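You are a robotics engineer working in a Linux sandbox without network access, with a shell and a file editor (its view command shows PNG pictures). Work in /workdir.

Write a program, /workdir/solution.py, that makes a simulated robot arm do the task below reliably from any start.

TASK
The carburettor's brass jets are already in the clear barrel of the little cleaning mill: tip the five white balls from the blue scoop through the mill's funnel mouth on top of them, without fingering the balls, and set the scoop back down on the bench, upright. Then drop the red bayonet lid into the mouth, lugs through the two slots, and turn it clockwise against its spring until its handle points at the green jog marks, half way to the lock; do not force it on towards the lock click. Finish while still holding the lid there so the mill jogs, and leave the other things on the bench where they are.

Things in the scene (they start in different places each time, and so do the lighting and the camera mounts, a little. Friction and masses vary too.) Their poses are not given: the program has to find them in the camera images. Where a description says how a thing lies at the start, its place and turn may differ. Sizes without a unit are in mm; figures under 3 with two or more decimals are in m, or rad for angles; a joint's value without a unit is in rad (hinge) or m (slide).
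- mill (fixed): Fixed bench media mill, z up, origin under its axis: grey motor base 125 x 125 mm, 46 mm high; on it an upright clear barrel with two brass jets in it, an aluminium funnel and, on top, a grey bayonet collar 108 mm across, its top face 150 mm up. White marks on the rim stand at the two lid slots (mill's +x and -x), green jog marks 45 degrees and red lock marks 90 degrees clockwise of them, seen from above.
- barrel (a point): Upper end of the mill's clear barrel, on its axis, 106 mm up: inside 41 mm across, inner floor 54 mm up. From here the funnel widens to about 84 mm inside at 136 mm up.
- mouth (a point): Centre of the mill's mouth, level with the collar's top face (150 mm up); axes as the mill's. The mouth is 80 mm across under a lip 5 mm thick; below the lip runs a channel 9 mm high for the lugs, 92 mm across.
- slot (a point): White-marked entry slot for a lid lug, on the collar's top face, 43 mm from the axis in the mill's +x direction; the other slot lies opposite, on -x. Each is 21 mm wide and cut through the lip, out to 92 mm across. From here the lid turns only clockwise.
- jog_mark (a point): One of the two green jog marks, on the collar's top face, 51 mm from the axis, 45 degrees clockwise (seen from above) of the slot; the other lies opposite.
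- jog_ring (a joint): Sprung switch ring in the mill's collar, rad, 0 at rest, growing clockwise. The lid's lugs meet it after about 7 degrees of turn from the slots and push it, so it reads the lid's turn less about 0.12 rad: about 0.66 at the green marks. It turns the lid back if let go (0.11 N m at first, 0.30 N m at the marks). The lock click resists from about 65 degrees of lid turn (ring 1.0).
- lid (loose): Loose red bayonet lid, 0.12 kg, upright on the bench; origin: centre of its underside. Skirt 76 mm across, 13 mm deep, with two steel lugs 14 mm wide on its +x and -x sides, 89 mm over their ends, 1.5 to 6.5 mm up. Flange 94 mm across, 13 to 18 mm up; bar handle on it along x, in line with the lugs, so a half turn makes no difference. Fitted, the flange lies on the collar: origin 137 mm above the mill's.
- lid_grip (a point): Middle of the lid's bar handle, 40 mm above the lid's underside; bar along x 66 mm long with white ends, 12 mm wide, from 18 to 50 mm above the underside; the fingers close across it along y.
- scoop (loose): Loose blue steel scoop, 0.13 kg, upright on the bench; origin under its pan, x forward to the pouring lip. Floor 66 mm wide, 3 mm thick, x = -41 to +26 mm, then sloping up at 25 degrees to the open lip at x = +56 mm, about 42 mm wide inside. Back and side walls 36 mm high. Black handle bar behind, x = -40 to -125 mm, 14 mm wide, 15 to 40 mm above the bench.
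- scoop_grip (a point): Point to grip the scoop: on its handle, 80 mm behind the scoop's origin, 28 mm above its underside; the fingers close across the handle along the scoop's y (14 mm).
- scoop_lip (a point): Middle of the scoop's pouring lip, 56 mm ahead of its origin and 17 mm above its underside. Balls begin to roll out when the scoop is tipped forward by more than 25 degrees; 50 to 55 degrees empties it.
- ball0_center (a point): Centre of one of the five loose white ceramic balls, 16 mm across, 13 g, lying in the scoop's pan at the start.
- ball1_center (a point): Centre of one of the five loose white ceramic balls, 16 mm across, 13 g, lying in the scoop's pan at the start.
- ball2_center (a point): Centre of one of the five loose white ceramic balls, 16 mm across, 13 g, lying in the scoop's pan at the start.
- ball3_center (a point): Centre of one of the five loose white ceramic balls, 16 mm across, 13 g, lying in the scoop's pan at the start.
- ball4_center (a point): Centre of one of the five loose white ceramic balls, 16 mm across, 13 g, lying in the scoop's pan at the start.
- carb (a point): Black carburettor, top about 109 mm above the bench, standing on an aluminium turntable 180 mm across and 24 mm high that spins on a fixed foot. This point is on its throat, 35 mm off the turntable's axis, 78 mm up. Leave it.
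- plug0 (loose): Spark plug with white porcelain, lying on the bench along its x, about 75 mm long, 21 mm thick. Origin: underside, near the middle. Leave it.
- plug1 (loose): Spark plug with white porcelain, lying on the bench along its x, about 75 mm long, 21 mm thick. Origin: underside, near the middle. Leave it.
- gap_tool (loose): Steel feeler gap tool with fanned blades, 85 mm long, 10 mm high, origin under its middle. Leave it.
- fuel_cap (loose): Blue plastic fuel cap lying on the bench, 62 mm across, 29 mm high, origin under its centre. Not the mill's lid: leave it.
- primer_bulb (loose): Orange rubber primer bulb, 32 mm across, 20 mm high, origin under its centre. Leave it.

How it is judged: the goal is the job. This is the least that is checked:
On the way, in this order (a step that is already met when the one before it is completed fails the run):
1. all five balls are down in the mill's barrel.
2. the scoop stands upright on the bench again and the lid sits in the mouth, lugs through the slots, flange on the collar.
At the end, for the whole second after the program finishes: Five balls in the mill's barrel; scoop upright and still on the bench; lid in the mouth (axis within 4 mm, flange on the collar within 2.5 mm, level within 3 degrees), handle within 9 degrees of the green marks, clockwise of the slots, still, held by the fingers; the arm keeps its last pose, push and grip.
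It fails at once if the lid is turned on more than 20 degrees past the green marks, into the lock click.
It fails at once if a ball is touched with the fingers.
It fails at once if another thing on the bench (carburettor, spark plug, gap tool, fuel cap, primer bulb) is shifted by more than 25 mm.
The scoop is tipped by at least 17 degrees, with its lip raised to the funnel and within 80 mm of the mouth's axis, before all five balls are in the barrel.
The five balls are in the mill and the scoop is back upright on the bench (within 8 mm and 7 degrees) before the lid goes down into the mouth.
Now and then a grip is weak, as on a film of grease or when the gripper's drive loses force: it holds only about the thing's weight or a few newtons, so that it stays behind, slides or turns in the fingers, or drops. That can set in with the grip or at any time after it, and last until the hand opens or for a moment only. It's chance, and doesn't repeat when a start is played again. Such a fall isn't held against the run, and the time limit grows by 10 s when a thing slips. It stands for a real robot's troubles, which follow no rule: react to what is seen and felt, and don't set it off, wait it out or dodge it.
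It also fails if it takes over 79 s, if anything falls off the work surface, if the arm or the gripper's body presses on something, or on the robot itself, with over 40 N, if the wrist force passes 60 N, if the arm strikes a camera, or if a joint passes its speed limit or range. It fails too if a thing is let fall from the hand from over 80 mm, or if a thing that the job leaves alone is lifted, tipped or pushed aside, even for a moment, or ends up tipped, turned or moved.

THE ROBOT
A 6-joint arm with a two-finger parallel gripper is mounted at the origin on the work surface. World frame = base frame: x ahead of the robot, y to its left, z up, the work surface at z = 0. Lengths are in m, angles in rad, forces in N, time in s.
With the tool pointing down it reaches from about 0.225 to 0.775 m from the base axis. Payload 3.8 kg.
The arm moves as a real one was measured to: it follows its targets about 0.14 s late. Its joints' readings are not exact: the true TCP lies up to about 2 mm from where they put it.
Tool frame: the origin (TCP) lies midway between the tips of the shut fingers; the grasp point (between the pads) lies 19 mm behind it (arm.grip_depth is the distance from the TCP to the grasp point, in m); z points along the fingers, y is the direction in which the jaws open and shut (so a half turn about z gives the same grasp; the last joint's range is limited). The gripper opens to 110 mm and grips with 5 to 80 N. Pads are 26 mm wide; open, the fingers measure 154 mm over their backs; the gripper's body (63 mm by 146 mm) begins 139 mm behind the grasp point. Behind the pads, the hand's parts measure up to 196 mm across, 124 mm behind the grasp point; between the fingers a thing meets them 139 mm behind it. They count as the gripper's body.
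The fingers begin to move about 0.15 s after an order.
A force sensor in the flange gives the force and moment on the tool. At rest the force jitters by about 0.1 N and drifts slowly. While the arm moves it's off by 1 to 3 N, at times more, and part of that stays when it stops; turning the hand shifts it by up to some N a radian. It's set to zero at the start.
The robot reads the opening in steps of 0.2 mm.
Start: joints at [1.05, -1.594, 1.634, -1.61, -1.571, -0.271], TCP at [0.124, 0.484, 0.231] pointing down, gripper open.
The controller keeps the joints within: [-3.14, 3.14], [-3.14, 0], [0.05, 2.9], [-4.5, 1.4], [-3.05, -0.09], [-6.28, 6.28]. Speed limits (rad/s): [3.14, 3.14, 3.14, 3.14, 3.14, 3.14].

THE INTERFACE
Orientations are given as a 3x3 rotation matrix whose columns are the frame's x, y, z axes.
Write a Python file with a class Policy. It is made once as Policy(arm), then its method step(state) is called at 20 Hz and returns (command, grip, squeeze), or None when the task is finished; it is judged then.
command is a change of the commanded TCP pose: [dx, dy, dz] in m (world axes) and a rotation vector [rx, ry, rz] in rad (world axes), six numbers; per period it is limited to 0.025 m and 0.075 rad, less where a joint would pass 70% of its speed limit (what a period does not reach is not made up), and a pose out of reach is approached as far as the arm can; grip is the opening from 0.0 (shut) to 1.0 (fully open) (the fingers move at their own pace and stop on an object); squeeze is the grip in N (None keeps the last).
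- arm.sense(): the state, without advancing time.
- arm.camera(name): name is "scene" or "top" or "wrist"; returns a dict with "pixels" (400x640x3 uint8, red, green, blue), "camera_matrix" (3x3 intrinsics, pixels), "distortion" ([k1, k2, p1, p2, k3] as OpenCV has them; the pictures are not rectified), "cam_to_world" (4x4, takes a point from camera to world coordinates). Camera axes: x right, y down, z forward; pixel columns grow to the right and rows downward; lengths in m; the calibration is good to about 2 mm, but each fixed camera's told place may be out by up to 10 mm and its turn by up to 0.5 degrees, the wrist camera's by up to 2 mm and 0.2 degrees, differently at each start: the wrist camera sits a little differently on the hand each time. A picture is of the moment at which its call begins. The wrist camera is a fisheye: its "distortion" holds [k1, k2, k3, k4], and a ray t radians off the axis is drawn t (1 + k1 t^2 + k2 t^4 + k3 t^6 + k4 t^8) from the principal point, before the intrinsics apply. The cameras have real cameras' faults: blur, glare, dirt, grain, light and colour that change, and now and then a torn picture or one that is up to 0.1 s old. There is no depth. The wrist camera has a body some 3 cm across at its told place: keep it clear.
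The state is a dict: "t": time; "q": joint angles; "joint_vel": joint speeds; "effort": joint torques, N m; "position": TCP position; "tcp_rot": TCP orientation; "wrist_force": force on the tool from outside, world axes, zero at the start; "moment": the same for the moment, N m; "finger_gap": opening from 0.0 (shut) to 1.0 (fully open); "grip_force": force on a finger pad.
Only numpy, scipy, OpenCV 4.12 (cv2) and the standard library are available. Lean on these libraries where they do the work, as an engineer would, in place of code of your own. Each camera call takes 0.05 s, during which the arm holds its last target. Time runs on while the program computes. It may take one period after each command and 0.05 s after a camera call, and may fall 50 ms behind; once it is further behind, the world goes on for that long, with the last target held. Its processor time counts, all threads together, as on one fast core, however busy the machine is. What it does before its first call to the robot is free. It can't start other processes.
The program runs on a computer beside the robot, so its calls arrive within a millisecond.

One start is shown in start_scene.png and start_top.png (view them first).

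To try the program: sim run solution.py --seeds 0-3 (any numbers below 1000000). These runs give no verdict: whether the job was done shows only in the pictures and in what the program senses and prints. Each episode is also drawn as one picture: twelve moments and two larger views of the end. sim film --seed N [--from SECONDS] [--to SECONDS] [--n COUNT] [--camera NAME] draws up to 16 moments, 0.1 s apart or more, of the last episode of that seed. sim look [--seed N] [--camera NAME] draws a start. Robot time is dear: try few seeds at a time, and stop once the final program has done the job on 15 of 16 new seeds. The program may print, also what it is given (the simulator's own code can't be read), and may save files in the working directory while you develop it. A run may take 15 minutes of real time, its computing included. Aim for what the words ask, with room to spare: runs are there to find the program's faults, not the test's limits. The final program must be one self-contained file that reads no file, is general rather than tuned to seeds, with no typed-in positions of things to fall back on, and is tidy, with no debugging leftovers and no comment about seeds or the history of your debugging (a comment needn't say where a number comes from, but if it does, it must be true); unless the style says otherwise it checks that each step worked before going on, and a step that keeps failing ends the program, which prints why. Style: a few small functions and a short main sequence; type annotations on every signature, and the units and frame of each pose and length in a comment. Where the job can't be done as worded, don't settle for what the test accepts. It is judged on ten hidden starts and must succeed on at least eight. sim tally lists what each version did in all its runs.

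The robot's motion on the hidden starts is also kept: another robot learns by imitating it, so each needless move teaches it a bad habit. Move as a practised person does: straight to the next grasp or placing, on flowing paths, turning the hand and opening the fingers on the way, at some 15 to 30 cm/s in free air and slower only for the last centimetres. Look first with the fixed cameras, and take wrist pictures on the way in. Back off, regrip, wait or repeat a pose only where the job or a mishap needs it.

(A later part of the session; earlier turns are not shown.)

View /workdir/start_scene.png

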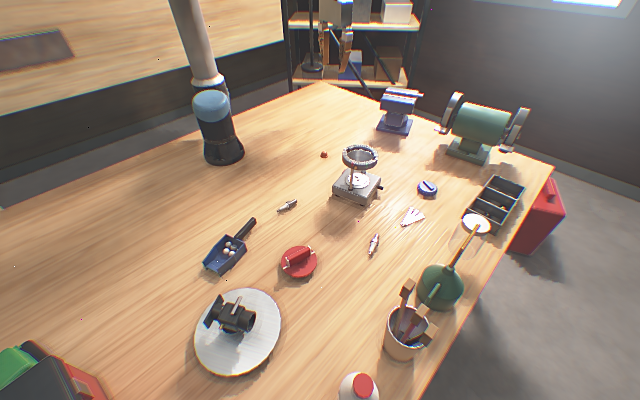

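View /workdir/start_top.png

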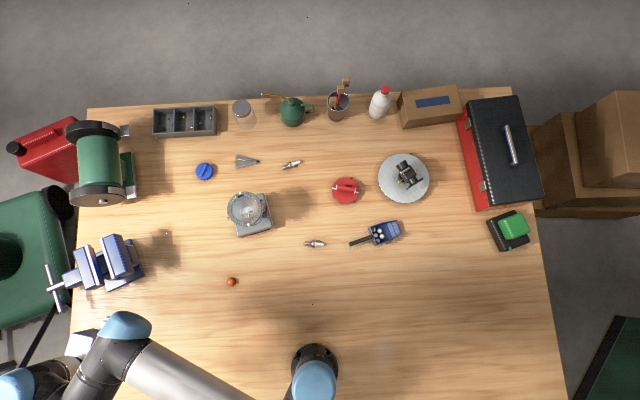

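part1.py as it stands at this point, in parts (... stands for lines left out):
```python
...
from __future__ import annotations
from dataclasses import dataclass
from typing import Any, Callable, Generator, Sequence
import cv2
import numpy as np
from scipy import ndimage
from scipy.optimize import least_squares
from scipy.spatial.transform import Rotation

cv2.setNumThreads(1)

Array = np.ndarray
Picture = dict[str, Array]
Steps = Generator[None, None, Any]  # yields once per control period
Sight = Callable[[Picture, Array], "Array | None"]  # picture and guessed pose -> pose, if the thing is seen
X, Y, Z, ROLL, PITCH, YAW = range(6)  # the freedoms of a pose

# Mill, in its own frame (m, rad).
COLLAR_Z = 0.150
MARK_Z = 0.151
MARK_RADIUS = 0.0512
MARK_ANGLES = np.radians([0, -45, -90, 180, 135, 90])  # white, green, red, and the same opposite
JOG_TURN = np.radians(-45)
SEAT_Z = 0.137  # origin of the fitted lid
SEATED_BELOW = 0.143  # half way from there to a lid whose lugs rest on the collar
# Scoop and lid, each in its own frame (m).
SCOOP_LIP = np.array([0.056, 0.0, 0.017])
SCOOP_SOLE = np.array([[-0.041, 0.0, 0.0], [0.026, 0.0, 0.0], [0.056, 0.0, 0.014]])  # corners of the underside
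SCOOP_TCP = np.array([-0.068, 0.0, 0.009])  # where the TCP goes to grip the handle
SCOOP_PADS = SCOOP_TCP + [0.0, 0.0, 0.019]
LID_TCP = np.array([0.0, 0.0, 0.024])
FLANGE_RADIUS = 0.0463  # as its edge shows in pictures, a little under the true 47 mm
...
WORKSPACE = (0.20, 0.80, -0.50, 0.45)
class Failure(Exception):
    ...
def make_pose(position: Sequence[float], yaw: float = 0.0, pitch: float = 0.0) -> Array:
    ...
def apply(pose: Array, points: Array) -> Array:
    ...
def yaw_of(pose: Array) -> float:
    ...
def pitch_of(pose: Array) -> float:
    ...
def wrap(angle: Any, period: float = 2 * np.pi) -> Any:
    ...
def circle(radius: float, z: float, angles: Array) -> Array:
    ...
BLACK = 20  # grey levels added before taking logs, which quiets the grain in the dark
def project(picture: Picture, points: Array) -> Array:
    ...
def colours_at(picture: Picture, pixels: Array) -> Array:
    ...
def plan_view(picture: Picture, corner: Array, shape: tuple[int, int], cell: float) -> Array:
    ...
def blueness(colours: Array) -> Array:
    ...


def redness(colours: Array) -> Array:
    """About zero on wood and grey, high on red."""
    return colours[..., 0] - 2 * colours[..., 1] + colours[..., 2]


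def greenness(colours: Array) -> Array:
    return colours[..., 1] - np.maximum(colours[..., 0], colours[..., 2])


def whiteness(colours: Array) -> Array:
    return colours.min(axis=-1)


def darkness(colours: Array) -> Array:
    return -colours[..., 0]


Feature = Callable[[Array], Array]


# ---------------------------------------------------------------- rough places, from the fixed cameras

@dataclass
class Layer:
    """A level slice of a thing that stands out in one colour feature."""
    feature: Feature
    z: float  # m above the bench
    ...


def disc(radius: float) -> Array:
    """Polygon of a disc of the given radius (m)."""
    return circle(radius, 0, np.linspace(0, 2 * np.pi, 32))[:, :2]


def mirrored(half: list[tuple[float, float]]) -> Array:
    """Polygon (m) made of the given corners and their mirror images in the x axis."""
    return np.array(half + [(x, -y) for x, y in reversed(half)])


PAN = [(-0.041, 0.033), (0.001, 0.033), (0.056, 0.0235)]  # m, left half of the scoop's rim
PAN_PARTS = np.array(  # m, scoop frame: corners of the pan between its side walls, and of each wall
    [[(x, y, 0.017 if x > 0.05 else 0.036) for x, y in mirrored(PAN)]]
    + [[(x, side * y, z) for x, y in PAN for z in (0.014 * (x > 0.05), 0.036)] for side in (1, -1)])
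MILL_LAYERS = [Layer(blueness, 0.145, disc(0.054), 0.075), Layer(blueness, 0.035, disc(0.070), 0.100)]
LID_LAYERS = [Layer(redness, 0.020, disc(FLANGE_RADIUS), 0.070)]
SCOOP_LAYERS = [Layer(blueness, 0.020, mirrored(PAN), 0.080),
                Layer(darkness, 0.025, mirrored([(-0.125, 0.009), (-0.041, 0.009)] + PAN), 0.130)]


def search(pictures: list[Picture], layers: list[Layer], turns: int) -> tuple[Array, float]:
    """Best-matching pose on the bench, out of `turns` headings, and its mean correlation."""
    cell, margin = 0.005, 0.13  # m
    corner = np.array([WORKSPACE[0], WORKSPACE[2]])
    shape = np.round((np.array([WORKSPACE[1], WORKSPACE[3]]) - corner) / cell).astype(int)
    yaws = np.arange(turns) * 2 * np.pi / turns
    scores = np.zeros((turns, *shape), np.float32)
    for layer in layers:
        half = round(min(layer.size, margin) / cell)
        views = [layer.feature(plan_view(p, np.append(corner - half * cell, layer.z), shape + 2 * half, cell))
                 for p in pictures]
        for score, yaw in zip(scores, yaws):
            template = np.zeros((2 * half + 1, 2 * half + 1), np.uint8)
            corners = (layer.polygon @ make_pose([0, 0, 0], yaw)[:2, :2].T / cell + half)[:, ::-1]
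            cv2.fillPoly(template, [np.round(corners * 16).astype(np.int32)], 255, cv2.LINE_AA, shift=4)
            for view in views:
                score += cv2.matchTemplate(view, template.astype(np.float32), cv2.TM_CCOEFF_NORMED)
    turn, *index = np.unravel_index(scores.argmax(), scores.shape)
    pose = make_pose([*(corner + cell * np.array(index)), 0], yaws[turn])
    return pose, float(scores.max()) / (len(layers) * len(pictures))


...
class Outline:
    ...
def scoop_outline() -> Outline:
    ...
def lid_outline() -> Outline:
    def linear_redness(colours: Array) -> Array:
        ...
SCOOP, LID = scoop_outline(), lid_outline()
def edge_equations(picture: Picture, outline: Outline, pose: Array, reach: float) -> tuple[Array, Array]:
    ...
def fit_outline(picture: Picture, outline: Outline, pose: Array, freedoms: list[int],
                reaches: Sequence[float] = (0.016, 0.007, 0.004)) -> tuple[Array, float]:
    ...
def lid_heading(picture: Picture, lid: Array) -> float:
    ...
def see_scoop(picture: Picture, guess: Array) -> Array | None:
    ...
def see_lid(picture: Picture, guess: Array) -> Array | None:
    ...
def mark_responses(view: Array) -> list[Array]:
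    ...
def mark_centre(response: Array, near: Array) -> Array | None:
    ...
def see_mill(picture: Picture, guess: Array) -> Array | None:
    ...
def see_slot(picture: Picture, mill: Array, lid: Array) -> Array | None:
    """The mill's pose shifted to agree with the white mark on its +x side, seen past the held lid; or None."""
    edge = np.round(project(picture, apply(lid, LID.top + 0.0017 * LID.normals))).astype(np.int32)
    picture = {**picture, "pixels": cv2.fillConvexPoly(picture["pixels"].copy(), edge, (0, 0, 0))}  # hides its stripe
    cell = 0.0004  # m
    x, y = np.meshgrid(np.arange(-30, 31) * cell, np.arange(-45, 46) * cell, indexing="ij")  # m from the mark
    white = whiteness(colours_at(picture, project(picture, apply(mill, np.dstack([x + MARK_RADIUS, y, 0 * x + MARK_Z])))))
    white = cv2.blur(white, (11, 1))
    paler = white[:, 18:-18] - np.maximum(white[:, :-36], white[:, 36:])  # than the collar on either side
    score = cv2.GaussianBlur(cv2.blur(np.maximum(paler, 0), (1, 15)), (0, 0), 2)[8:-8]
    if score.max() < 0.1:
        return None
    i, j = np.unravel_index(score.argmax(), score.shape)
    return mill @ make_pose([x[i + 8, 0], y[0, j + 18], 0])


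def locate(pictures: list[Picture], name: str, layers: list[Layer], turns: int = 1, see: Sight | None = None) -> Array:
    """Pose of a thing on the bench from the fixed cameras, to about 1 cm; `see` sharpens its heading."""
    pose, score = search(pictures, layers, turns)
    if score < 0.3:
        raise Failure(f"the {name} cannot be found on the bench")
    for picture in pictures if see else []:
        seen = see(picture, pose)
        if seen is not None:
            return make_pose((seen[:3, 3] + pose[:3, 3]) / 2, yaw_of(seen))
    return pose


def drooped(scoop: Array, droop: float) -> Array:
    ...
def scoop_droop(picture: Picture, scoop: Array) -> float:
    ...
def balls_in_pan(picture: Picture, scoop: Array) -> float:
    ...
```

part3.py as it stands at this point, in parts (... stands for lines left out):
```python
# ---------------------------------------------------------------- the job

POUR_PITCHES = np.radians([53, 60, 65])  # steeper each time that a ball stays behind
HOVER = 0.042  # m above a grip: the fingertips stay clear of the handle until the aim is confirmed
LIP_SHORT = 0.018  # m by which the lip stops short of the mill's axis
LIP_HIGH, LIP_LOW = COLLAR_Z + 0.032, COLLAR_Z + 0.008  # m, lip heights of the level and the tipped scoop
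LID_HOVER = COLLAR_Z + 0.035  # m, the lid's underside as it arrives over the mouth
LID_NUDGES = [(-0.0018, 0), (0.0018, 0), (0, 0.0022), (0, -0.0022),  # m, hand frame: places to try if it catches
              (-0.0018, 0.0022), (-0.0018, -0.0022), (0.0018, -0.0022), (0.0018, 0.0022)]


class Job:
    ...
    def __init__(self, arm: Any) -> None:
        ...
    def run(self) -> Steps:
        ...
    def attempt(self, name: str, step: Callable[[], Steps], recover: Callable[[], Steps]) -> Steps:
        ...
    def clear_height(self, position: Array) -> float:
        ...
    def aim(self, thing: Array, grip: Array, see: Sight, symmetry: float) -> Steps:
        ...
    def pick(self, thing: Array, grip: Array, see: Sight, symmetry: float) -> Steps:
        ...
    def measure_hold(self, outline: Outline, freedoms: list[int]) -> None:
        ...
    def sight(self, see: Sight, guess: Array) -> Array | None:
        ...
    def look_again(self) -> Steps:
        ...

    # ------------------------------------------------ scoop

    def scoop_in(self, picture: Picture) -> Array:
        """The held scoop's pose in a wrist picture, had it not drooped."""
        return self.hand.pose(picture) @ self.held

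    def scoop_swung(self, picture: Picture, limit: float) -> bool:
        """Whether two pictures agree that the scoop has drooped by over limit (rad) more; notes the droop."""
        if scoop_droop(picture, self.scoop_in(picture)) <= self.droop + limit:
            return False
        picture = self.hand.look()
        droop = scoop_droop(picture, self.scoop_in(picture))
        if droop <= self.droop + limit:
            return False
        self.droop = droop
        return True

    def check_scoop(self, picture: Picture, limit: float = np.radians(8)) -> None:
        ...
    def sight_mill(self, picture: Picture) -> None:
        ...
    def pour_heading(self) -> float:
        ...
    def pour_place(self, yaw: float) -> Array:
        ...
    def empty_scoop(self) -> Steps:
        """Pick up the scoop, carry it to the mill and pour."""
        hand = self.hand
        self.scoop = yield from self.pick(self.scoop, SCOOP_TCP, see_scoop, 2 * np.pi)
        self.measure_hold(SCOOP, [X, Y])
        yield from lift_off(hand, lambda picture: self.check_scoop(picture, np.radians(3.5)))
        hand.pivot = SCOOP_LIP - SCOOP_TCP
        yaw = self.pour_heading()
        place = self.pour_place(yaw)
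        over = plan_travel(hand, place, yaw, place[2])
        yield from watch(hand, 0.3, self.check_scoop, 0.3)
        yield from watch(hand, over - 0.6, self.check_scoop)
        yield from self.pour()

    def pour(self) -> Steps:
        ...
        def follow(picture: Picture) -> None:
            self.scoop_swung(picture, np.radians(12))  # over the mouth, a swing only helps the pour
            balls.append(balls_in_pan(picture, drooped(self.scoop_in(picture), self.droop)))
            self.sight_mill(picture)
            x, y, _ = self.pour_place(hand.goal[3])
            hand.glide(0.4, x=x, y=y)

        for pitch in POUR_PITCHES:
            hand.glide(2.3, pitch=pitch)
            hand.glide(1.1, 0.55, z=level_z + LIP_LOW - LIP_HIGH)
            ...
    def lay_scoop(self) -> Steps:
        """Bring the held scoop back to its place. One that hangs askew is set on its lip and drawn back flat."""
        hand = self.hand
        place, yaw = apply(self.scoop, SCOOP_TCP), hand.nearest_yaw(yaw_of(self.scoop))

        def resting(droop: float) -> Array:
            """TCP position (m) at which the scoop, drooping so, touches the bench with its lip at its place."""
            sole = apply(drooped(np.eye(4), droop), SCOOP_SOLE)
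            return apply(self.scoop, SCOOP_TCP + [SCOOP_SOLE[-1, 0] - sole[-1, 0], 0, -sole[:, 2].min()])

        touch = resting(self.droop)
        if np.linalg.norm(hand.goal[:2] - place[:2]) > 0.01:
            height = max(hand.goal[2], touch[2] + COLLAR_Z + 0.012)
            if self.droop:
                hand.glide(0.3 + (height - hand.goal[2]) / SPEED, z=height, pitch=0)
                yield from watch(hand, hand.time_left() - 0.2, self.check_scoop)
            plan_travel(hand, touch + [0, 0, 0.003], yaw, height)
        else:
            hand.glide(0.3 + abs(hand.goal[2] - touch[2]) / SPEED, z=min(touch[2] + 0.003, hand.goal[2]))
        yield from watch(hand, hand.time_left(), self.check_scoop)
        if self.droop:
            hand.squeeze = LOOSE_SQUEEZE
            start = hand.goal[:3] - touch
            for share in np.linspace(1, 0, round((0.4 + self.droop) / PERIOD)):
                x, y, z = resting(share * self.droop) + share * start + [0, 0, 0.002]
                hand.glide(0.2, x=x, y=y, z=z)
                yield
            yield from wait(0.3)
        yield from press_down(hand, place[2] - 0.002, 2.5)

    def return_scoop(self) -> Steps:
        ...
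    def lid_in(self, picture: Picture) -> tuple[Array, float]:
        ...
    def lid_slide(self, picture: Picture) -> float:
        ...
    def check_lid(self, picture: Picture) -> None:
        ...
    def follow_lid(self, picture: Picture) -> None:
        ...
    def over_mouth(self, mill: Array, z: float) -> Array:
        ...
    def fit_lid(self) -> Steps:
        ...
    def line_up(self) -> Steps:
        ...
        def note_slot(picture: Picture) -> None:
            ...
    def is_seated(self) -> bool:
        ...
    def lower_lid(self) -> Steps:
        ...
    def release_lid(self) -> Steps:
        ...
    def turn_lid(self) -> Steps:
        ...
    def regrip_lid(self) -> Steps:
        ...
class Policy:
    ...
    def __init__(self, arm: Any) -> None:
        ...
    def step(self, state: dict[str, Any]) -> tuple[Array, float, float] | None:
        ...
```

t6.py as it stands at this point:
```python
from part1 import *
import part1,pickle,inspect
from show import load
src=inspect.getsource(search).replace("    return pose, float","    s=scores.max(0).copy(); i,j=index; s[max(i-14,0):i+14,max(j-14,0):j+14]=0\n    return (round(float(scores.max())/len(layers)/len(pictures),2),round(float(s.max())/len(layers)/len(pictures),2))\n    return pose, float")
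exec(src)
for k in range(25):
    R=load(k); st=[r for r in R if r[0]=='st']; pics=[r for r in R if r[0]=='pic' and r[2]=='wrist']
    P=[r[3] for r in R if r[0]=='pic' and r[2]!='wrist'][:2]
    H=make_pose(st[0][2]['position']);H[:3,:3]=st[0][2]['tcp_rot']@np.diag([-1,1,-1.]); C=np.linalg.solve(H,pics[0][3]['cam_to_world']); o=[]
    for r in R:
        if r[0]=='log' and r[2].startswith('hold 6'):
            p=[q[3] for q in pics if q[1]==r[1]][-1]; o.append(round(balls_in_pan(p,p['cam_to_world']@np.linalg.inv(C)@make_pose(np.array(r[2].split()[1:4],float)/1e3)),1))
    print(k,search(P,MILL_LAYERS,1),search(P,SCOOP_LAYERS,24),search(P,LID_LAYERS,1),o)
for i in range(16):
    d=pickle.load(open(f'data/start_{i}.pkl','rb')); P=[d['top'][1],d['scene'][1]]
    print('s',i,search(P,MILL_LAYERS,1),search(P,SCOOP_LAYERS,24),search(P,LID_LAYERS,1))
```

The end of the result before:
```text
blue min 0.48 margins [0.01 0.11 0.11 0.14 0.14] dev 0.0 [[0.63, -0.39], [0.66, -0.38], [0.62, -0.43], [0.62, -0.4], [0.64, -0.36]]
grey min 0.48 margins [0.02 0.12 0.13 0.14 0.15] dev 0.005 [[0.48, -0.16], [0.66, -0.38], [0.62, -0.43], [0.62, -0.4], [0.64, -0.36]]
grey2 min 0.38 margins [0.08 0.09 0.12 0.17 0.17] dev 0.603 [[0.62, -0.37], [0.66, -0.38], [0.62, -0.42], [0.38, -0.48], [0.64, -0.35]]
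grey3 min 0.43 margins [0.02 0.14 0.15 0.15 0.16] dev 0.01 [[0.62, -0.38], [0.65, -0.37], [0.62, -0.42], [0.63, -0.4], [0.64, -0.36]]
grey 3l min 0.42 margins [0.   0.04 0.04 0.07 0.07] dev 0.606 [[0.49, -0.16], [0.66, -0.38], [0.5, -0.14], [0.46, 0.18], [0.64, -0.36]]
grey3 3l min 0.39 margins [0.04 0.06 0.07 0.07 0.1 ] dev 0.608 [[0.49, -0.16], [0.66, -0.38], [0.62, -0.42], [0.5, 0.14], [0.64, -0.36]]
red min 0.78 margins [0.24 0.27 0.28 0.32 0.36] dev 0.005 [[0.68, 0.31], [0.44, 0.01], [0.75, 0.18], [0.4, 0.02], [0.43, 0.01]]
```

```bash
cd /workdir; sed -i '/^for name,L/,$d' t7.py; cat >> t7.py <<'E'
def neg(c): return -blueness(c)
def lnorm(f):
    def g(c):
        b=cv2.GaussianBlur(f(c),(0,0),.7); b=b-cv2.GaussianBlur(b,(0,0),12); return b/(np.sqrt(cv2.GaussianBlur(b*b,(0,0),5))+.02)
    return g
def edge(c):
    b=cv2.GaussianBlur(blueness(c),(0,0),.8); return np.sqrt(np.hypot(*np.gradient(b)))
def ann(a,b): return np.vstack([disc(b),disc(a)[::-1]])
sq=lambda r:disc(r)
for name,L in [('neg',ring(grey)+[Layer(neg,.024,disc(.09),.12)]),('neg2',ring(grey)*2+[Layer(neg,.024,disc(.09),.12)]),('annulus',[Layer(grey,.145,ann(.04,.054),.07),ring(grey)[1]]),
  ('edge',ring(grey)+[Layer(edge,.146,ann(.05,.058),.07)]),('big',[Layer(grey,.145,disc(.054),.09),Layer(grey,.035,disc(.07),.13)]),('dark',ring(grey)+[Layer(darkness,.145,ann(.04,.054),.07)]),
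  ('dark+edge',ring(grey)+[Layer(darkness,.145,ann(.04,.054),.07),Layer(edge,.146,ann(.05,.058),.07)]),('collar',ring(grey)[:1]),('base',ring(grey)[1:])]:
    r=[search(P,L,1) for P in Ps]; e=[np.linalg.norm(a[0]-S0(P,MILL_LAYERS,1)[0][:2,3]) for a,P in zip(r,Ps)]
    print(name,'min %.2f'%min(a[1] for a in r),'ratios',np.sort([a[2]/a[1] for a in r])[::-1][:6].round(2),'dev',max(e).round(3),[a[3].round(2).tolist() for a in r[9:13]])
E
python3 t7.py
```

```text
neg min 0.16 ratios [1.   0.99 0.8  0.8  0.78 0.77] dev 0.203 [[0.27, 0.29], [0.73, 0.18], [0.54, 0.08], [0.68, -0.18]]
neg2 min 0.29 ratios [0.82 0.71 0.71 0.66 0.65 0.63] dev 0.005 [[0.64, -0.36], [0.73, 0.18], [0.62, -0.4], [0.66, -0.36]]
annulus min 0.45 ratios [0.76 0.75 0.72 0.71 0.7  0.69] dev 0.007 [[0.64, -0.36], [0.61, -0.42], [0.6, -0.4], [0.62, -0.35]]
edge min 0.42 ratios [0.74 0.7  0.66 0.65 0.63 0.61] dev 0.005 [[0.67, -0.37], [0.62, -0.42], [0.61, -0.4], [0.64, -0.36]]
big min 0.50 ratios [0.99 0.94 0.88 0.86 0.85 0.83] dev 0.005 [[0.66, -0.38], [0.62, -0.42], [0.62, -0.4], [0.64, -0.36]]
dark min 0.41 ratios [0.76 0.76 0.74 0.72 0.7  0.68] dev 0.011 [[0.66, -0.37], [0.63, -0.43], [0.62, -0.4], [0.64, -0.36]]
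dark+edge min 0.37 ratios [0.71 0.66 0.65 0.63 0.6  0.6 ] dev 0.011 [[0.68, -0.36], [0.62, -0.42], [0.61, -0.4], [0.64, -0.36]]
collar min 0.41 ratios [0.96 0.93 0.89 0.88 0.82 0.81] dev 0.126 [[0.6, 0.06], [0.8, 0.44], [0.45, 0.4], [0.49, 0.4]]
base min 0.62 ratios [0.98 0.98 0.95 0.94 0.94 0.88] dev 0.613 [[0.64, -0.37], [0.62, -0.44], [0.48, 0.18], [0.64, -0.36]]
```

```bash
cd /workdir; python3 - <<'E'
s=open('part1.py').read()
s=s.replace('''def greenness''','''def pure_redness(colours: Array) -> Array:
    """Like redness, but low on blue too."""
    return np.minimum(redness(colours), colours[..., 0] - colours[..., 1])


def greyness(colours: Array) -> Array:
    """Low on both wood and blue."""
    return -np.abs(blueness(colours) - 0.15)


def edginess(view: Array) -> Array:
    """High where the colour of a plan view changes."""
    return np.sqrt(np.hypot(*np.gradient(cv2.GaussianBlur(blueness(view), (0, 0), 0.8))))


def greenness''')
s=s.replace('''def mirrored''','''def annulus(inner: float, outer: float) -> Array:
    """Polygon of a ring between the given radii (m)."""
    return np.vstack([disc(outer), disc(inner)[::-1]])


def mirrored''')
s=s.replace("MILL_LAYERS = [Layer(blueness, 0.145, disc(0.054), 0.075), Layer(blueness, 0.035, disc(0.070), 0.100)]",'''MILL_LAYERS = [Layer(greyness, 0.145, annulus(0.040, 0.054), 0.070),  # collar
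               Layer(edginess, 0.146, annulus(0.050, 0.058), 0.070),  # its outer edge
               Layer(greyness, 0.035, disc(0.070), 0.100)]  # base''')
s=s.replace("LID_LAYERS = [Layer(redness","LID_LAYERS = [Layer(pure_redness")
s=s.replace("    cell, margin = 0.005, 0.13  # m","    cell = 0.005  # m").replace("round(min(layer.size, margin) / cell)","round(layer.size / cell)")
s=s.replace("if score < 0.3:","if score < 0.25:")
s=s.replace("MARK_RADIUS = 0.0512\n","MARK_RADIUS = 0.0512  # as measured in pictures\n")
s=s.replace("\n\nFeature = Callable[[Array], Array]\n","")
s=s.replace("Sight = Callable","Feature = Callable[[Array], Array]  # log colours -> one value for each\nSight = Callable")
s=s.replace('''    white = whiteness(colours_at(picture, project(picture, apply(mill, np.dstack([x + MARK_RADIUS, y, 0 * x + MARK_Z])))))
    white = cv2.blur(white, (11, 1))''','''    points = apply(mill, np.dstack([x + MARK_RADIUS, y, np.full_like(x, MARK_Z)]))
    white = cv2.blur(whiteness(colours_at(picture, project(picture, points))), (11, 1))''')
open('part1.py','w').write(s)
s=open('part3.py').read()
s=s.replace("COLLAR_Z + 0.032, COLLAR_Z + 0.008","COLLAR_Z + 0.042, COLLAR_Z + 0.008")
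s=s.replace("hand.glide(1.1, 0.55, z=level_z","hand.glide(1.0, 0.3, z=level_z")
s=s.replace("touch[2] + COLLAR_Z + 0.012","touch[2] + COLLAR_Z + 0.02")
s=s.replace('''        self.measure_hold(SCOOP, [X, Y])
''','''        self.measure_hold(SCOOP, [X, Y])
        if not any(self.count_balls(hand.look()) > 3.5 for _ in range(3)):
            yield from open_fingers(hand)
            raise Failure("balls have been spilt, and they may not be picked up with the fingers")
''')
s=s.replace("balls.append(balls_in_pan(picture, drooped(self.scoop_in(picture), self.droop)))","balls.append(self.count_balls(picture))")
s=s.replace('''    def scoop_swung''','''    def count_balls(self, picture: Picture) -> float:
        """About how many balls lie in the held scoop."""
        return balls_in_pan(picture, drooped(self.scoop_in(picture), self.droop))

    def scoop_swung''')
open('part3.py','w').write(s)
E
sed -i 's/for k in range(25)/for k in (4,15,20,21,23)/' t6.py; python3 t6.py | cut -c1-70; cat part1.py part2.py part3.py > solution.py; awk 'length>120{print FILENAME": "FNR}' solution.py; wc -l solution.py; sed -n '1,60p' solution.py;  sed -n '/^# -* the hand/,$p' solution.py
```

```text
4 (0.42, 0.25) (0.8, 0.42) (0.91, 0.66) [5.1]
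15 (0.43, 0.27) (0.83, 0.48) (0.87, 0.39) [4.5]
20 (0.47, 0.24) (0.8, 0.49) (0.83, 0.55) [7.3, 1.6]
21 (0.5, 0.26) (0.71, 0.53) (0.83, 0.34) [5.6, 5.5]
23 (0.54, 0.26) (0.72, 0.5) (0.87, 0.42) [5.2]
s 0 (0.48, 0.27) (0.76, 0.6) (0.91, 0.54)
s 1 (0.49, 0.25) (0.77, 0.51) (0.78, 0.5)
s 2 (0.48, 0.27) (0.81, 0.48) (0.89, 0.46)
s 3 (0.42, 0.25) (0.8, 0.42) (0.91, 0.66)
s 4 (0.55, 0.27) (0.8, 0.47) (0.9, 0.43)
s 5 (0.53, 0.25) (0.83, 0.49) (0.91, 0.54)
s 6 (0.54, 0.29) (0.85, 0.48) (0.92, 0.42)
s 7 (0.48, 0.28) (0.8, 0.53) (0.91, 0.55)
s 8 (0.44, 0.25) (0.81, 0.43) (0.84, 0.52)
s 9 (0.4, 0.24) (0.78, 0.5) (0.89, 0.44)
s 10 (0.53, 0.25) (0.81, 0.56) (0.9, 0.53)
s 11 (0.43, 0.27) (0.83, 0.48) (0.87, 0.4)
s 12 (0.46, 0.27) (0.77, 0.51) (0.84, 0.42)
s 13 (0.53, 0.25) (0.82, 0.51) (0.85, 0.36)
s 14 (0.56, 0.27) (0.81, 0.54) (0.93, 0.37)
s 15 (0.54, 0.26) (0.83, 0.52) (0.91, 0.49)
986 solution.py
"""Pour the scoop's balls into the mill, put the scoop back, fit the lid and hold it at the jog marks.

Lengths are in m, angles in rad, forces in N, times in s. A pose is a 4x4 matrix, in the world frame
unless its comment names another. The hand frame has its origin at the TCP, z up along the fingers and
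x towards the wrist camera's side, so that a held thing's axes are parallel to the hand's.
"""
from __future__ import annotations

from dataclasses import dataclass
from typing import Any, Callable, Generator, Sequence

import cv2
import numpy as np
from scipy import ndimage
from scipy.optimize import least_squares
from scipy.spatial.transform import Rotation

cv2.setNumThreads(1)

Array = np.ndarray
Picture = dict[str, Array]
Steps = Generator[None, None, Any]  # yields once per control period
Feature = Callable[[Array], Array]  # log colours -> one value for each
Sight = Callable[[Picture, Array], "Array | None"]  # picture and guessed pose -> pose, if the thing is seen
X, Y, Z, ROLL, PITCH, YAW = range(6)  # the freedoms of a pose

# Mill, in its own frame (m, rad).
COLLAR_Z = 0.150
MARK_Z = 0.151
MARK_RADIUS = 0.0512  # as measured in pictures
MARK_ANGLES = np.radians([0, -45, -90, 180, 135, 90])  # white, green, red, and the same opposite
JOG_TURN = np.radians(-45)
SEAT_Z = 0.137  # origin of the fitted lid
SEATED_BELOW = 0.143  # half way from there to a lid whose lugs rest on the collar
# Scoop and lid, each in its own frame (m).
SCOOP_LIP = np.array([0.056, 0.0, 0.017])
SCOOP_SOLE = np.array([[-0.041, 0.0, 0.0], [0.026, 0.0, 0.0], [0.056, 0.0, 0.014]])  # corners of the underside
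SCOOP_TCP = np.array([-0.068, 0.0, 0.009])  # where the TCP goes to grip the handle
SCOOP_PADS = SCOOP_TCP + [0.0, 0.0, 0.019]
LID_TCP = np.array([0.0, 0.0, 0.024])
FLANGE_RADIUS = 0.0463  # as its edge shows in pictures, a little under the true 47 mm
# Part of the bench that is searched: x from, x to, y from, y to (m, world).
WORKSPACE = (0.20, 0.80, -0.50, 0.45)


class Failure(Exception):
    """A step that did not work and cannot be put right."""


# ---------------------------------------------------------------- geometry

def make_pose(position: Sequence[float], yaw: float = 0.0, pitch: float = 0.0) -> Array:
    """Pose at position (m), turned by yaw and then tipped forward by pitch (rad)."""
    pose = np.eye(4)
    pose[:3, :3] = Rotation.from_euler("ZY", [yaw, pitch]).as_matrix()
    pose[:3, 3] = position
    return pose


def apply(pose: Array, points: Array) -> Array:
# ---------------------------------------------------------------- the hand

PERIOD = 0.05
SPEED = 0.19  # m/s, mean over a stroke in free air
TURN_RATE = 0.85  # rad/s, mean over a stroke
MAX_SHIFT, MAX_TURN = 0.022, 0.072  # m and rad per period, within the controller's limits
FULL_GAP = 0.110  # m
OPEN_GAP = 0.044  # m, clears either handle
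SQUEEZE = 60.0  # N
LOOSE_SQUEEZE = 6.0  # N, lets a handle swivel between the pads
TOOL_IN_HAND = np.diag([-1.0, 1.0, -1.0])
AXES = ("x", "y", "z", "yaw", "pitch")


class Mishap(Exception):
    """Something went wrong that another try may put right."""


class Hand:
    """Moves the hand by overlapping smooth strokes in x, y, z (m, world), yaw and pitch (rad).

    x, y, z are the TCP's at zero pitch; pitch tips the hand about `pivot` (m, hand frame)."""

    def __init__(self, arm: Any) -> None:
        self.arm = arm
        self.state = arm.sense()
        self.target = self.pose()
        self.now = np.array([*self.target[:3, 3], yaw_of(self.target), 0.0])
        self.before, self.goal = self.now.copy(), self.now.copy()  # a period ago; when all strokes have ended
        self.strokes: list[tuple[Array, int, int]] = []  # change, first period, number of periods
        self.pivot = np.zeros(3)
        self.tick = 0
        self.gap, self.squeeze = FULL_GAP, SQUEEZE  # m and N, as ordered
        self.camera = np.linalg.solve(self.pose(), arm.camera("wrist")["cam_to_world"])  # hand frame

    def pose(self, picture: Picture | None = None) -> Array:
        """The hand's measured pose, now or when a wrist picture was taken."""
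        if picture is not None:
            return picture["cam_to_world"] @ np.linalg.inv(self.camera)
        pose = make_pose(self.state["position"])
        pose[:3, :3] = self.state["tcp_rot"] @ TOOL_IN_HAND
        return pose

    def finger_gap(self) -> float:
        """Measured opening (m)."""
        return self.state["finger_gap"] * FULL_GAP

    def holds_handle(self) -> bool:
        """Whether the fingers stand about a handle's width apart; the pads give a little."""
        return 0.005 < self.finger_gap() < 0.017

    def grip_is_firm(self) -> bool:
        return self.holds_handle() and self.state["grip_force"] > self.squeeze / 2

    def look(self) -> Picture:
        return self.arm.camera("wrist")

    def glide(self, duration: float, delay: float = 0.0, **goal: float) -> None:
        """Add a stroke to new goal coordinates, starting after delay and lasting duration (s)."""
        change = np.array([goal.get(axis, old) - old for axis, old in zip(AXES, self.goal)])
        self.strokes.append((change, self.tick + round(delay / PERIOD), max(1, round(duration / PERIOD))))
        self.goal += change

    def halt(self, duration: float = 0.0) -> None:
        """Drop all strokes and come to rest within duration (s)."""
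        count = round(duration / PERIOD)
        overrun = (self.now - self.before) * count * 2 / np.pi
        self.strokes = [(2 * overrun, self.tick - count, 2 * count)] if count else []  # a stroke's second half
        self.goal = self.now + overrun

    def time_left(self) -> float:
        """Time (s) until the last stroke ends."""
        return max([start + count - self.tick for _, start, count in self.strokes], default=0) * PERIOD

    def command(self) -> Array:
        """Advance the strokes by one period; returns the change of the TCP's target (m, rad, world)."""
        self.tick += 1
        self.before = self.now
        self.strokes = [stroke for stroke in self.strokes if stroke[1] + stroke[2] > self.tick]
        self.now = self.goal - sum(change * (1 + np.cos(np.pi * max(self.tick - start, 0) / count)) / 2
                                   for change, start, count in self.strokes)
        target = (make_pose(self.now[:3], self.now[3]) @ make_pose(self.pivot, 0, self.now[4])
                  @ make_pose(-self.pivot))
        shift = target[:3, 3] - self.target[:3, 3]
        turn = Rotation.from_matrix(target[:3, :3] @ self.target[:3, :3].T).as_rotvec()
        share = 1 / max(1, np.linalg.norm(shift) / MAX_SHIFT, np.linalg.norm(turn) / MAX_TURN)
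        shift, turn = share * shift, share * turn  # the rest is sent in later periods
        self.target[:3, 3] += shift
        self.target[:3, :3] = Rotation.from_rotvec(turn).as_matrix() @ self.target[:3, :3]
        return np.concatenate([shift, turn])

    def nearest_yaw(self, yaw: float, period: float = 2 * np.pi) -> float:
        """The equivalent heading (rad) that needs least turning and suits the last joint's range."""
        options = self.goal[3] + wrap(yaw - self.goal[3], period) + period * np.array([0, -1, 1])
        return float(next(option for option in options if abs(option) < 4.7))


def wait(duration: float) -> Steps:
    for _ in range(round(duration / PERIOD)):
        yield


def plan_travel(hand: Hand, position: Array, yaw: float, height: float) -> float:
    """Plan an arch: up to TCP height (m), across, and down to a TCP position (m) and yaw (rad).
    Returns the time (s) at which the hand is over the position."""
    rise, fall = height - hand.goal[2], height - position[2]
    across = max(np.linalg.norm(position[:2] - hand.goal[:2]) / SPEED, abs(yaw - hand.goal[3]) / TURN_RATE, 1.2)
    rise_time, fall_time = (0.5 + abs(distance) / SPEED for distance in (rise, fall))
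    start = 0.48 * rise_time if rise > 0.02 else 0.0
    hand.glide(rise_time, z=height)
    hand.glide(across, start, x=position[0], y=position[1], yaw=yaw)
    if fall > 0:
        hand.glide(fall_time, start + across - 0.45 * fall_time, z=position[2])
    return start + across


def press_down(hand: Hand, lowest: float, force: float) -> Steps:
    """Lower the TCP slowly until it meets the given force (N) or reaches the lowest height (m)."""
    free = [hand.state["wrist_force"][2]]  # N; the sensor's zero wanders, so it is taken afresh
    while hand.goal[2] > lowest + 1e-6:
        hand.glide(PERIOD, z=max(hand.goal[2] - 0.016 * PERIOD, lowest))
        yield
        if hand.state["wrist_force"][2] - np.median(free) > force:
            hand.halt()
            hand.glide(PERIOD, z=hand.pose()[2, 3])
            yield
            return
        free.append(hand.state["wrist_force"][2])


def close_fingers(hand: Hand) -> Steps:
    hand.gap, hand.squeeze = 0.0, SQUEEZE
    yield from wait(0.45)


def open_fingers(hand: Hand) -> Steps:
    hand.gap = OPEN_GAP
    yield from wait(0.3)


def grip_handle(hand: Hand) -> Steps:
    """Close on the handle between the fingers; once more if the grip feels weak."""
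    yield from close_fingers(hand)
    if hand.holds_handle() and not hand.grip_is_firm():
        yield from open_fingers(hand)
        yield from close_fingers(hand)
    if not hand.holds_handle():
        raise Mishap("the fingers missed the handle")


def watch(hand: Hand, duration: float, check: Callable[[Picture], None], interval: float = 1.0) -> Steps:
    """Let the strokes run for duration (s) with a thing in hand. A wrist picture is checked every
    interval (s), and soon after the grip feels different."""
    due, gap = round(interval / PERIOD), hand.finger_gap()
    for _ in range(round(duration / PERIOD)):
        yield
        if hand.finger_gap() < 0.005:
            raise Mishap("it slipped out of the fingers")
        due -= 1
        if abs(hand.finger_gap() - gap) > 0.0005 or hand.state["grip_force"] < 0.9 * hand.squeeze:
            due = min(due, 2)
        if due == 0:
            check(hand.look())
            due, gap = round(interval / PERIOD), hand.finger_gap()


def lift_off(hand: Hand, check: Callable[[Picture], None]) -> Steps:
    """Begin to lift gently, and check that the grip stays firm and the thing comes along."""
    hand.glide(0.45, z=hand.goal[2] + 0.016)
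    for _ in range(round(0.45 / PERIOD)):
        yield
        if not hand.grip_is_firm():
            raise Mishap("the grip is weak")
    check(hand.look())


# ---------------------------------------------------------------- the job

POUR_PITCHES = np.radians([53, 60, 65])  # steeper each time that a ball stays behind
HOVER = 0.042  # m above a grip: the fingertips stay clear of the handle until the aim is confirmed
LIP_SHORT = 0.018  # m by which the lip stops short of the mill's axis
LIP_HIGH, LIP_LOW = COLLAR_Z + 0.042, COLLAR_Z + 0.008  # m, lip heights of the level and the tipped scoop
LID_HOVER = COLLAR_Z + 0.035  # m, the lid's underside as it arrives over the mouth
LID_NUDGES = [(-0.0018, 0), (0.0018, 0), (0, 0.0022), (0, -0.0022),  # m, hand frame: places to try if it catches
              (-0.0018, 0.0022), (-0.0018, -0.0022), (0.0018, -0.0022), (0.0018, 0.0022)]


class Job:
    """What is known of the mill, the scoop and the lid, and the steps of the task."""

    def __init__(self, arm: Any) -> None:
        self.hand = Hand(arm)
        pictures = [arm.camera("top"), arm.camera("scene")]
        self.mill = locate(pictures, "mill", MILL_LAYERS)
        self.scoop = locate(pictures, "scoop", SCOOP_LAYERS, 24, see_scoop)  # where it stands when not held
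        self.lid = locate(pictures, "lid", LID_LAYERS, 1, see_lid)  # likewise
        self.mill_sightings: list[Array] = []  # poses from the wrist camera
        self.held = np.eye(4)  # the held thing's pose, hand frame
        self.droop = 0.0  # rad by which the scoop has swung in the fingers

    def run(self) -> Steps:
        yield from self.attempt("pouring", self.empty_scoop, self.return_scoop)
        yield from self.return_scoop()
        yield from self.attempt("fitting the lid", self.fit_lid, self.release_lid)
        yield from self.attempt("turning the lid", self.turn_lid, self.regrip_lid)
        print("Done: balls poured, scoop back on the bench, lid held at the jog marks.")

    def attempt(self, name: str, step: Callable[[], Steps], recover: Callable[[], Steps]) -> Steps:
        """Run a step; after a mishap, recover and try again, a few times at most."""
        for _ in range(4):
            try:
                yield from step()
                return
            except Mishap as mishap:
                print(f"Mishap in {name}: {mishap}.")
                self.hand.halt(0.25)
                yield from recover()
        raise Failure(f"{name} keeps failing")

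    # ------------------------------------------------ picking up

    def clear_height(self, position: Array) -> float:
        """TCP height (m) for the empty hand's way to a position (m): over the clutter, and the mill if need be."""
        way = np.linspace(self.hand.goal[:2], position[:2], 20)
        near_mill = np.linalg.norm(way - self.mill[:2, 3], axis=1).min() < 0.12
        return max(self.hand.goal[2], position[2] + 0.07, COLLAR_Z + 0.05 if near_mill else 0.12)

    def aim(self, thing: Array, grip: Array, see: Sight, symmetry: float) -> Steps:
        """Steer the hand over a thing's grip point (m, its frame) until two wrist pictures agree on its pose."""
        hand, last = self.hand, None
        for _ in range(8):
            seen = see(hand.look(), thing)
            if seen is not None:
                x, y, _ = apply(seen, grip)
                turn = wrap(yaw_of(seen) - hand.goal[3], symmetry)
                shift = np.hypot(x - hand.goal[0], y - hand.goal[1])
                hand.glide(0.35 + abs(turn) / TURN_RATE + shift / SPEED, x=x, y=y, yaw=hand.goal[3] + turn)
                if last is not None and shift < 0.004 and abs(turn) < 0.08:
                    return seen
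                thing = last = seen
< truncated lines 323-339 >
... return make_pose(hand.goal[:3], hand.goal[3]) @ self.held

    def measure_hold(self, outline: Outline, freedoms: list[int]) -> None:
        """Find where the thing just gripped sits in the hand, as the wrist camera sees it."""
        for _ in range(3):
            picture = self.hand.look()
            hand, eye = self.hand.pose(picture), self.hand.camera[:3, 3]
            pose, share = fit_outline(picture, outline, hand @ self.held, freedoms, (0.007, 0.004))
            if share > 0.4:
                ray = np.linalg.solve(hand, pose)[:3, 3] - eye  # its direction is surer than its length
                self.held = make_pose(eye + ray * (self.held[2, 3] - eye[2]) / ray[2])
                return
        raise Mishap("it does not sit squarely in the fingers")

    def sight(self, see: Sight, guess: Array) -> Array | None:
        """A thing's pose from the wrist camera, allowing for one spoilt picture; or None."""
        seen = see(self.hand.look(), guess)
        return see(self.hand.look(), guess) if seen is None else seen

    def look_again(self) -> Steps:
        """Draw back, out of the fixed cameras' way, and return their pictures."""
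        hand = self.hand
        x, y = hand.goal[:2] * 0.3 / np.linalg.norm(hand.goal[:2])  # m
        hand.glide(1.0, z=max(hand.goal[2], COLLAR_Z + 0.08), pitch=0)
        hand.glide(1.3, 0.5, x=x, y=y)
        yield from wait(hand.time_left())
        return [hand.arm.camera(name) for name in ("top", "scene")]

    # ------------------------------------------------ scoop

    def scoop_in(self, picture: Picture) -> Array:
        """The held scoop's pose in a wrist picture, had it not drooped."""
        return self.hand.pose(picture) @ self.held

    def count_balls(self, picture: Picture) -> float:
        """About how many balls lie in the held scoop."""
        return balls_in_pan(picture, drooped(self.scoop_in(picture), self.droop))

    def scoop_swung(self, picture: Picture, limit: float) -> bool:
        """Whether two pictures agree that the scoop has drooped by over limit (rad) more; notes the droop."""
        if scoop_droop(picture, self.scoop_in(picture)) <= self.droop + limit:
            return False
        picture = self.hand.look()
        droop = scoop_droop(picture, self.scoop_in(picture))
        if droop <= self.droop + limit:
            return False
        self.droop = droop
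        return True

    def check_scoop(self, picture: Picture, limit: float = np.radians(8)) -> None:
        if self.scoop_swung(picture, limit):
            raise Mishap("the scoop turned in the fingers")

    def sight_mill(self, picture: Picture) -> None:
        """Improve the mill's pose: the median of all sightings of its rim marks."""
        sighting = see_mill(picture, self.mill)
        if sighting is not None:
            self.mill_sightings.append(sighting)
            turns = wrap(np.array([yaw_of(pose) for pose in self.mill_sightings]) - yaw_of(sighting), np.pi)
            self.mill = make_pose(np.median(self.mill_sightings, axis=0)[:3, 3], yaw_of(sighting) + np.median(turns))

    def pour_heading(self) -> float:
        """Heading (rad) near the present one that pours across the arm's reach, facing away from the scoop's place."""
        bearing = np.arctan2(self.mill[1, 3], self.mill[0, 3])
        side = np.copysign(1, wrap(bearing - np.arctan2(self.scoop[1, 3], self.scoop[0, 3])))
        middle = bearing + side * np.radians(105)
        return self.hand.nearest_yaw(middle + np.clip(wrap(self.hand.goal[3] - middle), -0.55, 0.55))

    def pour_place(self, yaw: float) -> Array:
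        """TCP position (m) that holds the level scoop's lip over the mouth."""
        return apply(make_pose([*self.mill[:2, 3], LIP_HIGH], yaw), [-LIP_SHORT, 0, 0] - self.hand.pivot)

    def empty_scoop(self) -> Steps:
        """Pick up the scoop, carry it to the mill and pour."""
        hand = self.hand
        self.scoop = yield from self.pick(self.scoop, SCOOP_TCP, see_scoop, 2 * np.pi)
        self.measure_hold(SCOOP, [X, Y])
        if not any(self.count_balls(hand.look()) > 3.5 for _ in range(3)):
            yield from open_fingers(hand)
            raise Failure("balls have been spilt, and they may not be picked up with the fingers")
        yield from lift_off(hand, lambda picture: self.check_scoop(picture, np.radians(3.5)))
        hand.pivot = SCOOP_LIP - SCOOP_TCP
        yaw = self.pour_heading()
        place = self.pour_place(yaw)
        over = plan_travel(hand, place, yaw, place[2])
        yield from watch(hand, 0.3, self.check_scoop, 0.3)
        yield from watch(hand, over - 0.6, self.check_scoop)
        yield from self.pour()

    def pour(self) -> Steps:
        """Tip the scoop about its lip, steering by the mill's marks, and see that it comes back empty."""
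        hand, level_z, balls = self.hand, self.hand.goal[2], []

        def follow(picture: Picture) -> None:
            self.scoop_swung(picture, np.radians(12))  # over the mouth, a swing only helps the pour
            balls.append(self.count_balls(picture))
            self.sight_mill(picture)
            x, y, _ = self.pour_place(hand.goal[3])
            hand.glide(0.4, x=x, y=y)

        for pitch in POUR_PITCHES:
            hand.glide(2.3, pitch=pitch)
            hand.glide(1.0, 0.3, z=level_z + LIP_LOW - LIP_HIGH)
            yield from watch(hand, 2.3, follow, 0.3)
            hand.glide(1.4, pitch=0)
            hand.glide(0.8, z=level_z)
            yield from watch(hand, 0.9, follow, 0.3)
            if sum(count < 0.35 for count in balls[-5:]) >= 2:  # glare can feign a ball, but not at every angle
                return
        raise Failure("a ball stays in the scoop")

    def lay_scoop(self) -> Steps:
        """Bring the held scoop back to its place. One that hangs askew is set on its lip and drawn back flat."""
        hand = self.hand
        place, yaw = apply(self.scoop, SCOOP_TCP), hand.nearest_yaw(yaw_of(self.scoop))

        def resting(droop: float) -> Array:
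            """TCP position (m) at which the scoop, drooping so, touches the bench with its lip at its place."""
            sole = apply(drooped(np.eye(4), droop), SCOOP_SOLE)
            return apply(self.scoop, SCOOP_TCP + [SCOOP_SOLE[-1, 0] - sole[-1, 0], 0, -sole[:, 2].min()])

        touch = resting(self.droop)
        if np.linalg.norm(hand.goal[:2] - place[:2]) > 0.01:
            height = max(hand.goal[2], touch[2] + COLLAR_Z + 0.02)
            if self.droop:
                hand.glide(0.3 + (height - hand.goal[2]) / SPEED, z=height, pitch=0)
                yield from watch(hand, hand.time_left() - 0.2, self.check_scoop)
            plan_travel(hand, touch + [0, 0, 0.003], yaw, height)
        else:
            hand.glide(0.3 + abs(hand.goal[2] - touch[2]) / SPEED, z=min(touch[2] + 0.003, hand.goal[2]))
        yield from watch(hand, hand.time_left(), self.check_scoop)
        if self.droop:
            hand.squeeze = LOOSE_SQUEEZE
            start = hand.goal[:3] - touch
            for share in np.linspace(1, 0, round((0.4 + self.droop) / PERIOD)):
                x, y, z = resting(share * self.droop) + share * start + [0, 0, 0.002]
                hand.glide(0.2, x=x, y=y, z=z)
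                yield
            yield from wait(0.3)
        yield from press_down(hand, place[2] - 0.002, 2.5)

    def return_scoop(self) -> Steps:
        """Stand the scoop on the bench if it is in hand, let go, and see that it is upright."""
        hand = self.hand
        while hand.gap == 0 and hand.holds_handle():
            try:
                yield from self.lay_scoop()
                break
            except Mishap as mishap:
                print(f"Mishap in putting the scoop back: {mishap}.")
                hand.halt(0.25)
        yield from open_fingers(hand)
        seen = self.sight(see_scoop, self.scoop)
        if seen is None:
            seen = locate((yield from self.look_again()), "scoop", SCOOP_LAYERS, 24, see_scoop)
        self.scoop = seen

    # ------------------------------------------------ lid

    def lid_in(self, picture: Picture) -> tuple[Array, float]:
        """The held lid's pose in a wrist picture, and the share of its edge that was found."""
        return fit_outline(picture, LID, self.hand.pose(picture) @ self.held, [X, Y, Z], (0.008, 0.004))

    def lid_slide(self, picture: Picture) -> float:
        """How far (m) the lid has slid down in the fingers, if two pictures agree that it has; else zero."""
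        for second in (False, True):
            picture = self.hand.look() if second else picture
            lid, share = self.lid_in(picture)
            slide = self.held[2, 3] - np.linalg.solve(self.hand.pose(picture), lid)[2, 3]
            if share < 0.3 or slide < 0.005:
                return 0.0
        return slide

    def check_lid(self, picture: Picture) -> None:
        if self.lid_slide(picture):
            raise Mishap("the lid stayed behind")

    def follow_lid(self, picture: Picture) -> None:
        """Raise the hand by as much as the lid has slid."""
        if slide := self.lid_slide(picture):
            self.hand.glide(0.3, z=self.hand.goal[2] + slide)
            self.held[2, 3] -= slide

    def over_mouth(self, mill: Array, z: float) -> Array:
        """TCP position (m) that holds the lid on the mill's axis with its underside at z (m), lugs at the slots."""
        yaw = self.hand.nearest_yaw(yaw_of(mill), np.pi)
        return apply(make_pose([*mill[:2, 3], z], yaw), -self.held[:3, 3])

    def fit_lid(self) -> Steps:
        """Pick up the lid, line it up with the slots and lower it into the mouth."""
        hand = self.hand
        if not self.mill_sightings:
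            raise Failure("the marks on the mill's rim cannot be seen")
        self.lid = yield from self.pick(self.lid, LID_TCP, see_lid, np.pi)
        self.measure_hold(LID, [X, Y, Z])
        if SEAT_Z / 2 < self.lid[2, 3] < SEATED_BELOW:
            return
        yield from lift_off(hand, self.check_lid)
        place = self.over_mouth(self.mill, LID_HOVER)
        over = plan_travel(hand, place, hand.nearest_yaw(yaw_of(self.mill), np.pi), place[2])
        yield from watch(hand, over - 0.1, self.follow_lid)
        yield from self.line_up()
        yield from self.lower_lid()

    def line_up(self) -> Steps:
        """Sink to just above the collar, steering by the slot mark that shows beside the lid: with both
        seen by one camera from one place, the errors of its mount and of the joints cancel."""
        hand, sightings = self.hand, []

        def note_slot(picture: Picture) -> None:
            mill = see_slot(picture, make_pose(self.mill[:3, 3], hand.goal[3]), hand.pose(picture) @ self.held)
            if mill is not None:
                sightings.append(mill)

        hand.glide(0.9, z=hand.goal[2] + COLLAR_Z + 0.005 - LID_HOVER)
        yield from wait(0.15)
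        yield from watch(hand, 0.3, note_slot, 0.1)
        if sightings:
            x, y, _ = self.over_mouth(np.median(sightings, axis=0), 0)
            hand.glide(0.3, x=x, y=y)
        yield from watch(hand, hand.time_left(), self.follow_lid, 0.25)

    def is_seated(self) -> bool:
        """Whether the lid is down in the mouth rather than on top of the collar: by sight, else by the hand."""
        if not self.hand.holds_handle():
            raise Mishap("the lid slipped out of the fingers")
        for _ in range(2):
            lid, share = self.lid_in(self.hand.look())
            if share > 0.3:
                return lid[2, 3] < SEATED_BELOW
        return (self.hand.pose() @ self.held)[2, 3] < SEATED_BELOW

    def lower_lid(self) -> Steps:
        """Lower the lid until it touches; while it catches on the collar, try a little to one side."""
        hand = self.hand
        aim = make_pose(hand.goal[:3], hand.goal[3])
        for nudge in [(0, 0), *LID_NUDGES]:
            if any(nudge):
                x, y, _ = apply(aim, np.array([*nudge, 0]))
                hand.glide(0.15, z=hand.goal[2] + 0.002)
                hand.glide(0.2, 0.05, x=x, y=y)
                yield from wait(0.35)
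            yield from press_down(hand, SEAT_Z - self.held[2, 3] - 0.008, 4.0)
            if self.is_seated():
                return
        raise Mishap("the lid does not go into the mouth")

    def release_lid(self) -> Steps:
        """Set the lid down if it is still in hand, let go, and find it: on the mill, at its place or elsewhere."""
        hand = self.hand
        yield from wait(hand.time_left())
        if hand.gap == 0 and hand.holds_handle():
            yield from press_down(hand, hand.goal[2] - 0.008, 2.0)
        yield from open_fingers(hand)
        for guess in (make_pose([*self.mill[:2, 3], SEATED_BELOW]), self.lid):
            if np.linalg.norm(guess[:2, 3] - hand.goal[:2]) < 0.08 and (seen := self.sight(see_lid, guess)) is not None:
                self.lid = seen
                return
        self.lid = locate((yield from self.look_again()), "lid", LID_LAYERS, 1, see_lid)

    def turn_lid(self) -> Steps:
        """Turn the lid from the slots to the jog marks and see that its handle points at them."""
        hand = self.hand
        jog = hand.goal[3] + wrap(yaw_of(self.mill) + JOG_TURN - hand.goal[3], np.pi)
        gap = hand.finger_gap()
        hand.glide(1.2, yaw=jog)
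        for _ in range(round(1.45 / PERIOD)):
            yield
            if abs(hand.finger_gap() - gap) > 0.003 or not hand.grip_is_firm():
                raise Mishap("the grip gave way")
        for _ in range(3):
            picture = hand.look()
            lid, share = self.lid_in(picture)
            miss = wrap(yaw_of(lid) + lid_heading(picture, lid) - jog, np.pi)
            if share > 0.3 and lid[2, 3] < SEATED_BELOW and abs(miss) < np.radians(5):
                return
        raise Mishap("the handle is not at the marks")

    def regrip_lid(self) -> Steps:
        """Give way to the spring, back to the slots, and take the handle afresh."""
        hand = self.hand
        hand.glide(0.9, yaw=hand.goal[3] + wrap(yaw_of(self.mill) - 0.08 - hand.goal[3], np.pi))
        yield from wait(1.0)
        yield from open_fingers(hand)
        yield from close_fingers(hand)


class Policy:
    """Runs the job, one control period per call."""

    def __init__(self, arm: Any) -> None:
        self.arm = arm
        self.job: Job | None = None
        self.steps: Steps | None = None

    def step(self, state: dict[str, Any]) -> tuple[Array, float, float] | None:
        try:
            if self.job is None:
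                self.job = Job(self.arm)
                self.steps = self.job.run()
            hand = self.job.hand
            hand.state = state
            next(self.steps)
        except StopIteration:
            return None
        except Failure as failure:
            print(f"Stopped: {failure}.")
            return None
        return hand.command(), hand.gap / FULL_GAP, hand.squeeze
```

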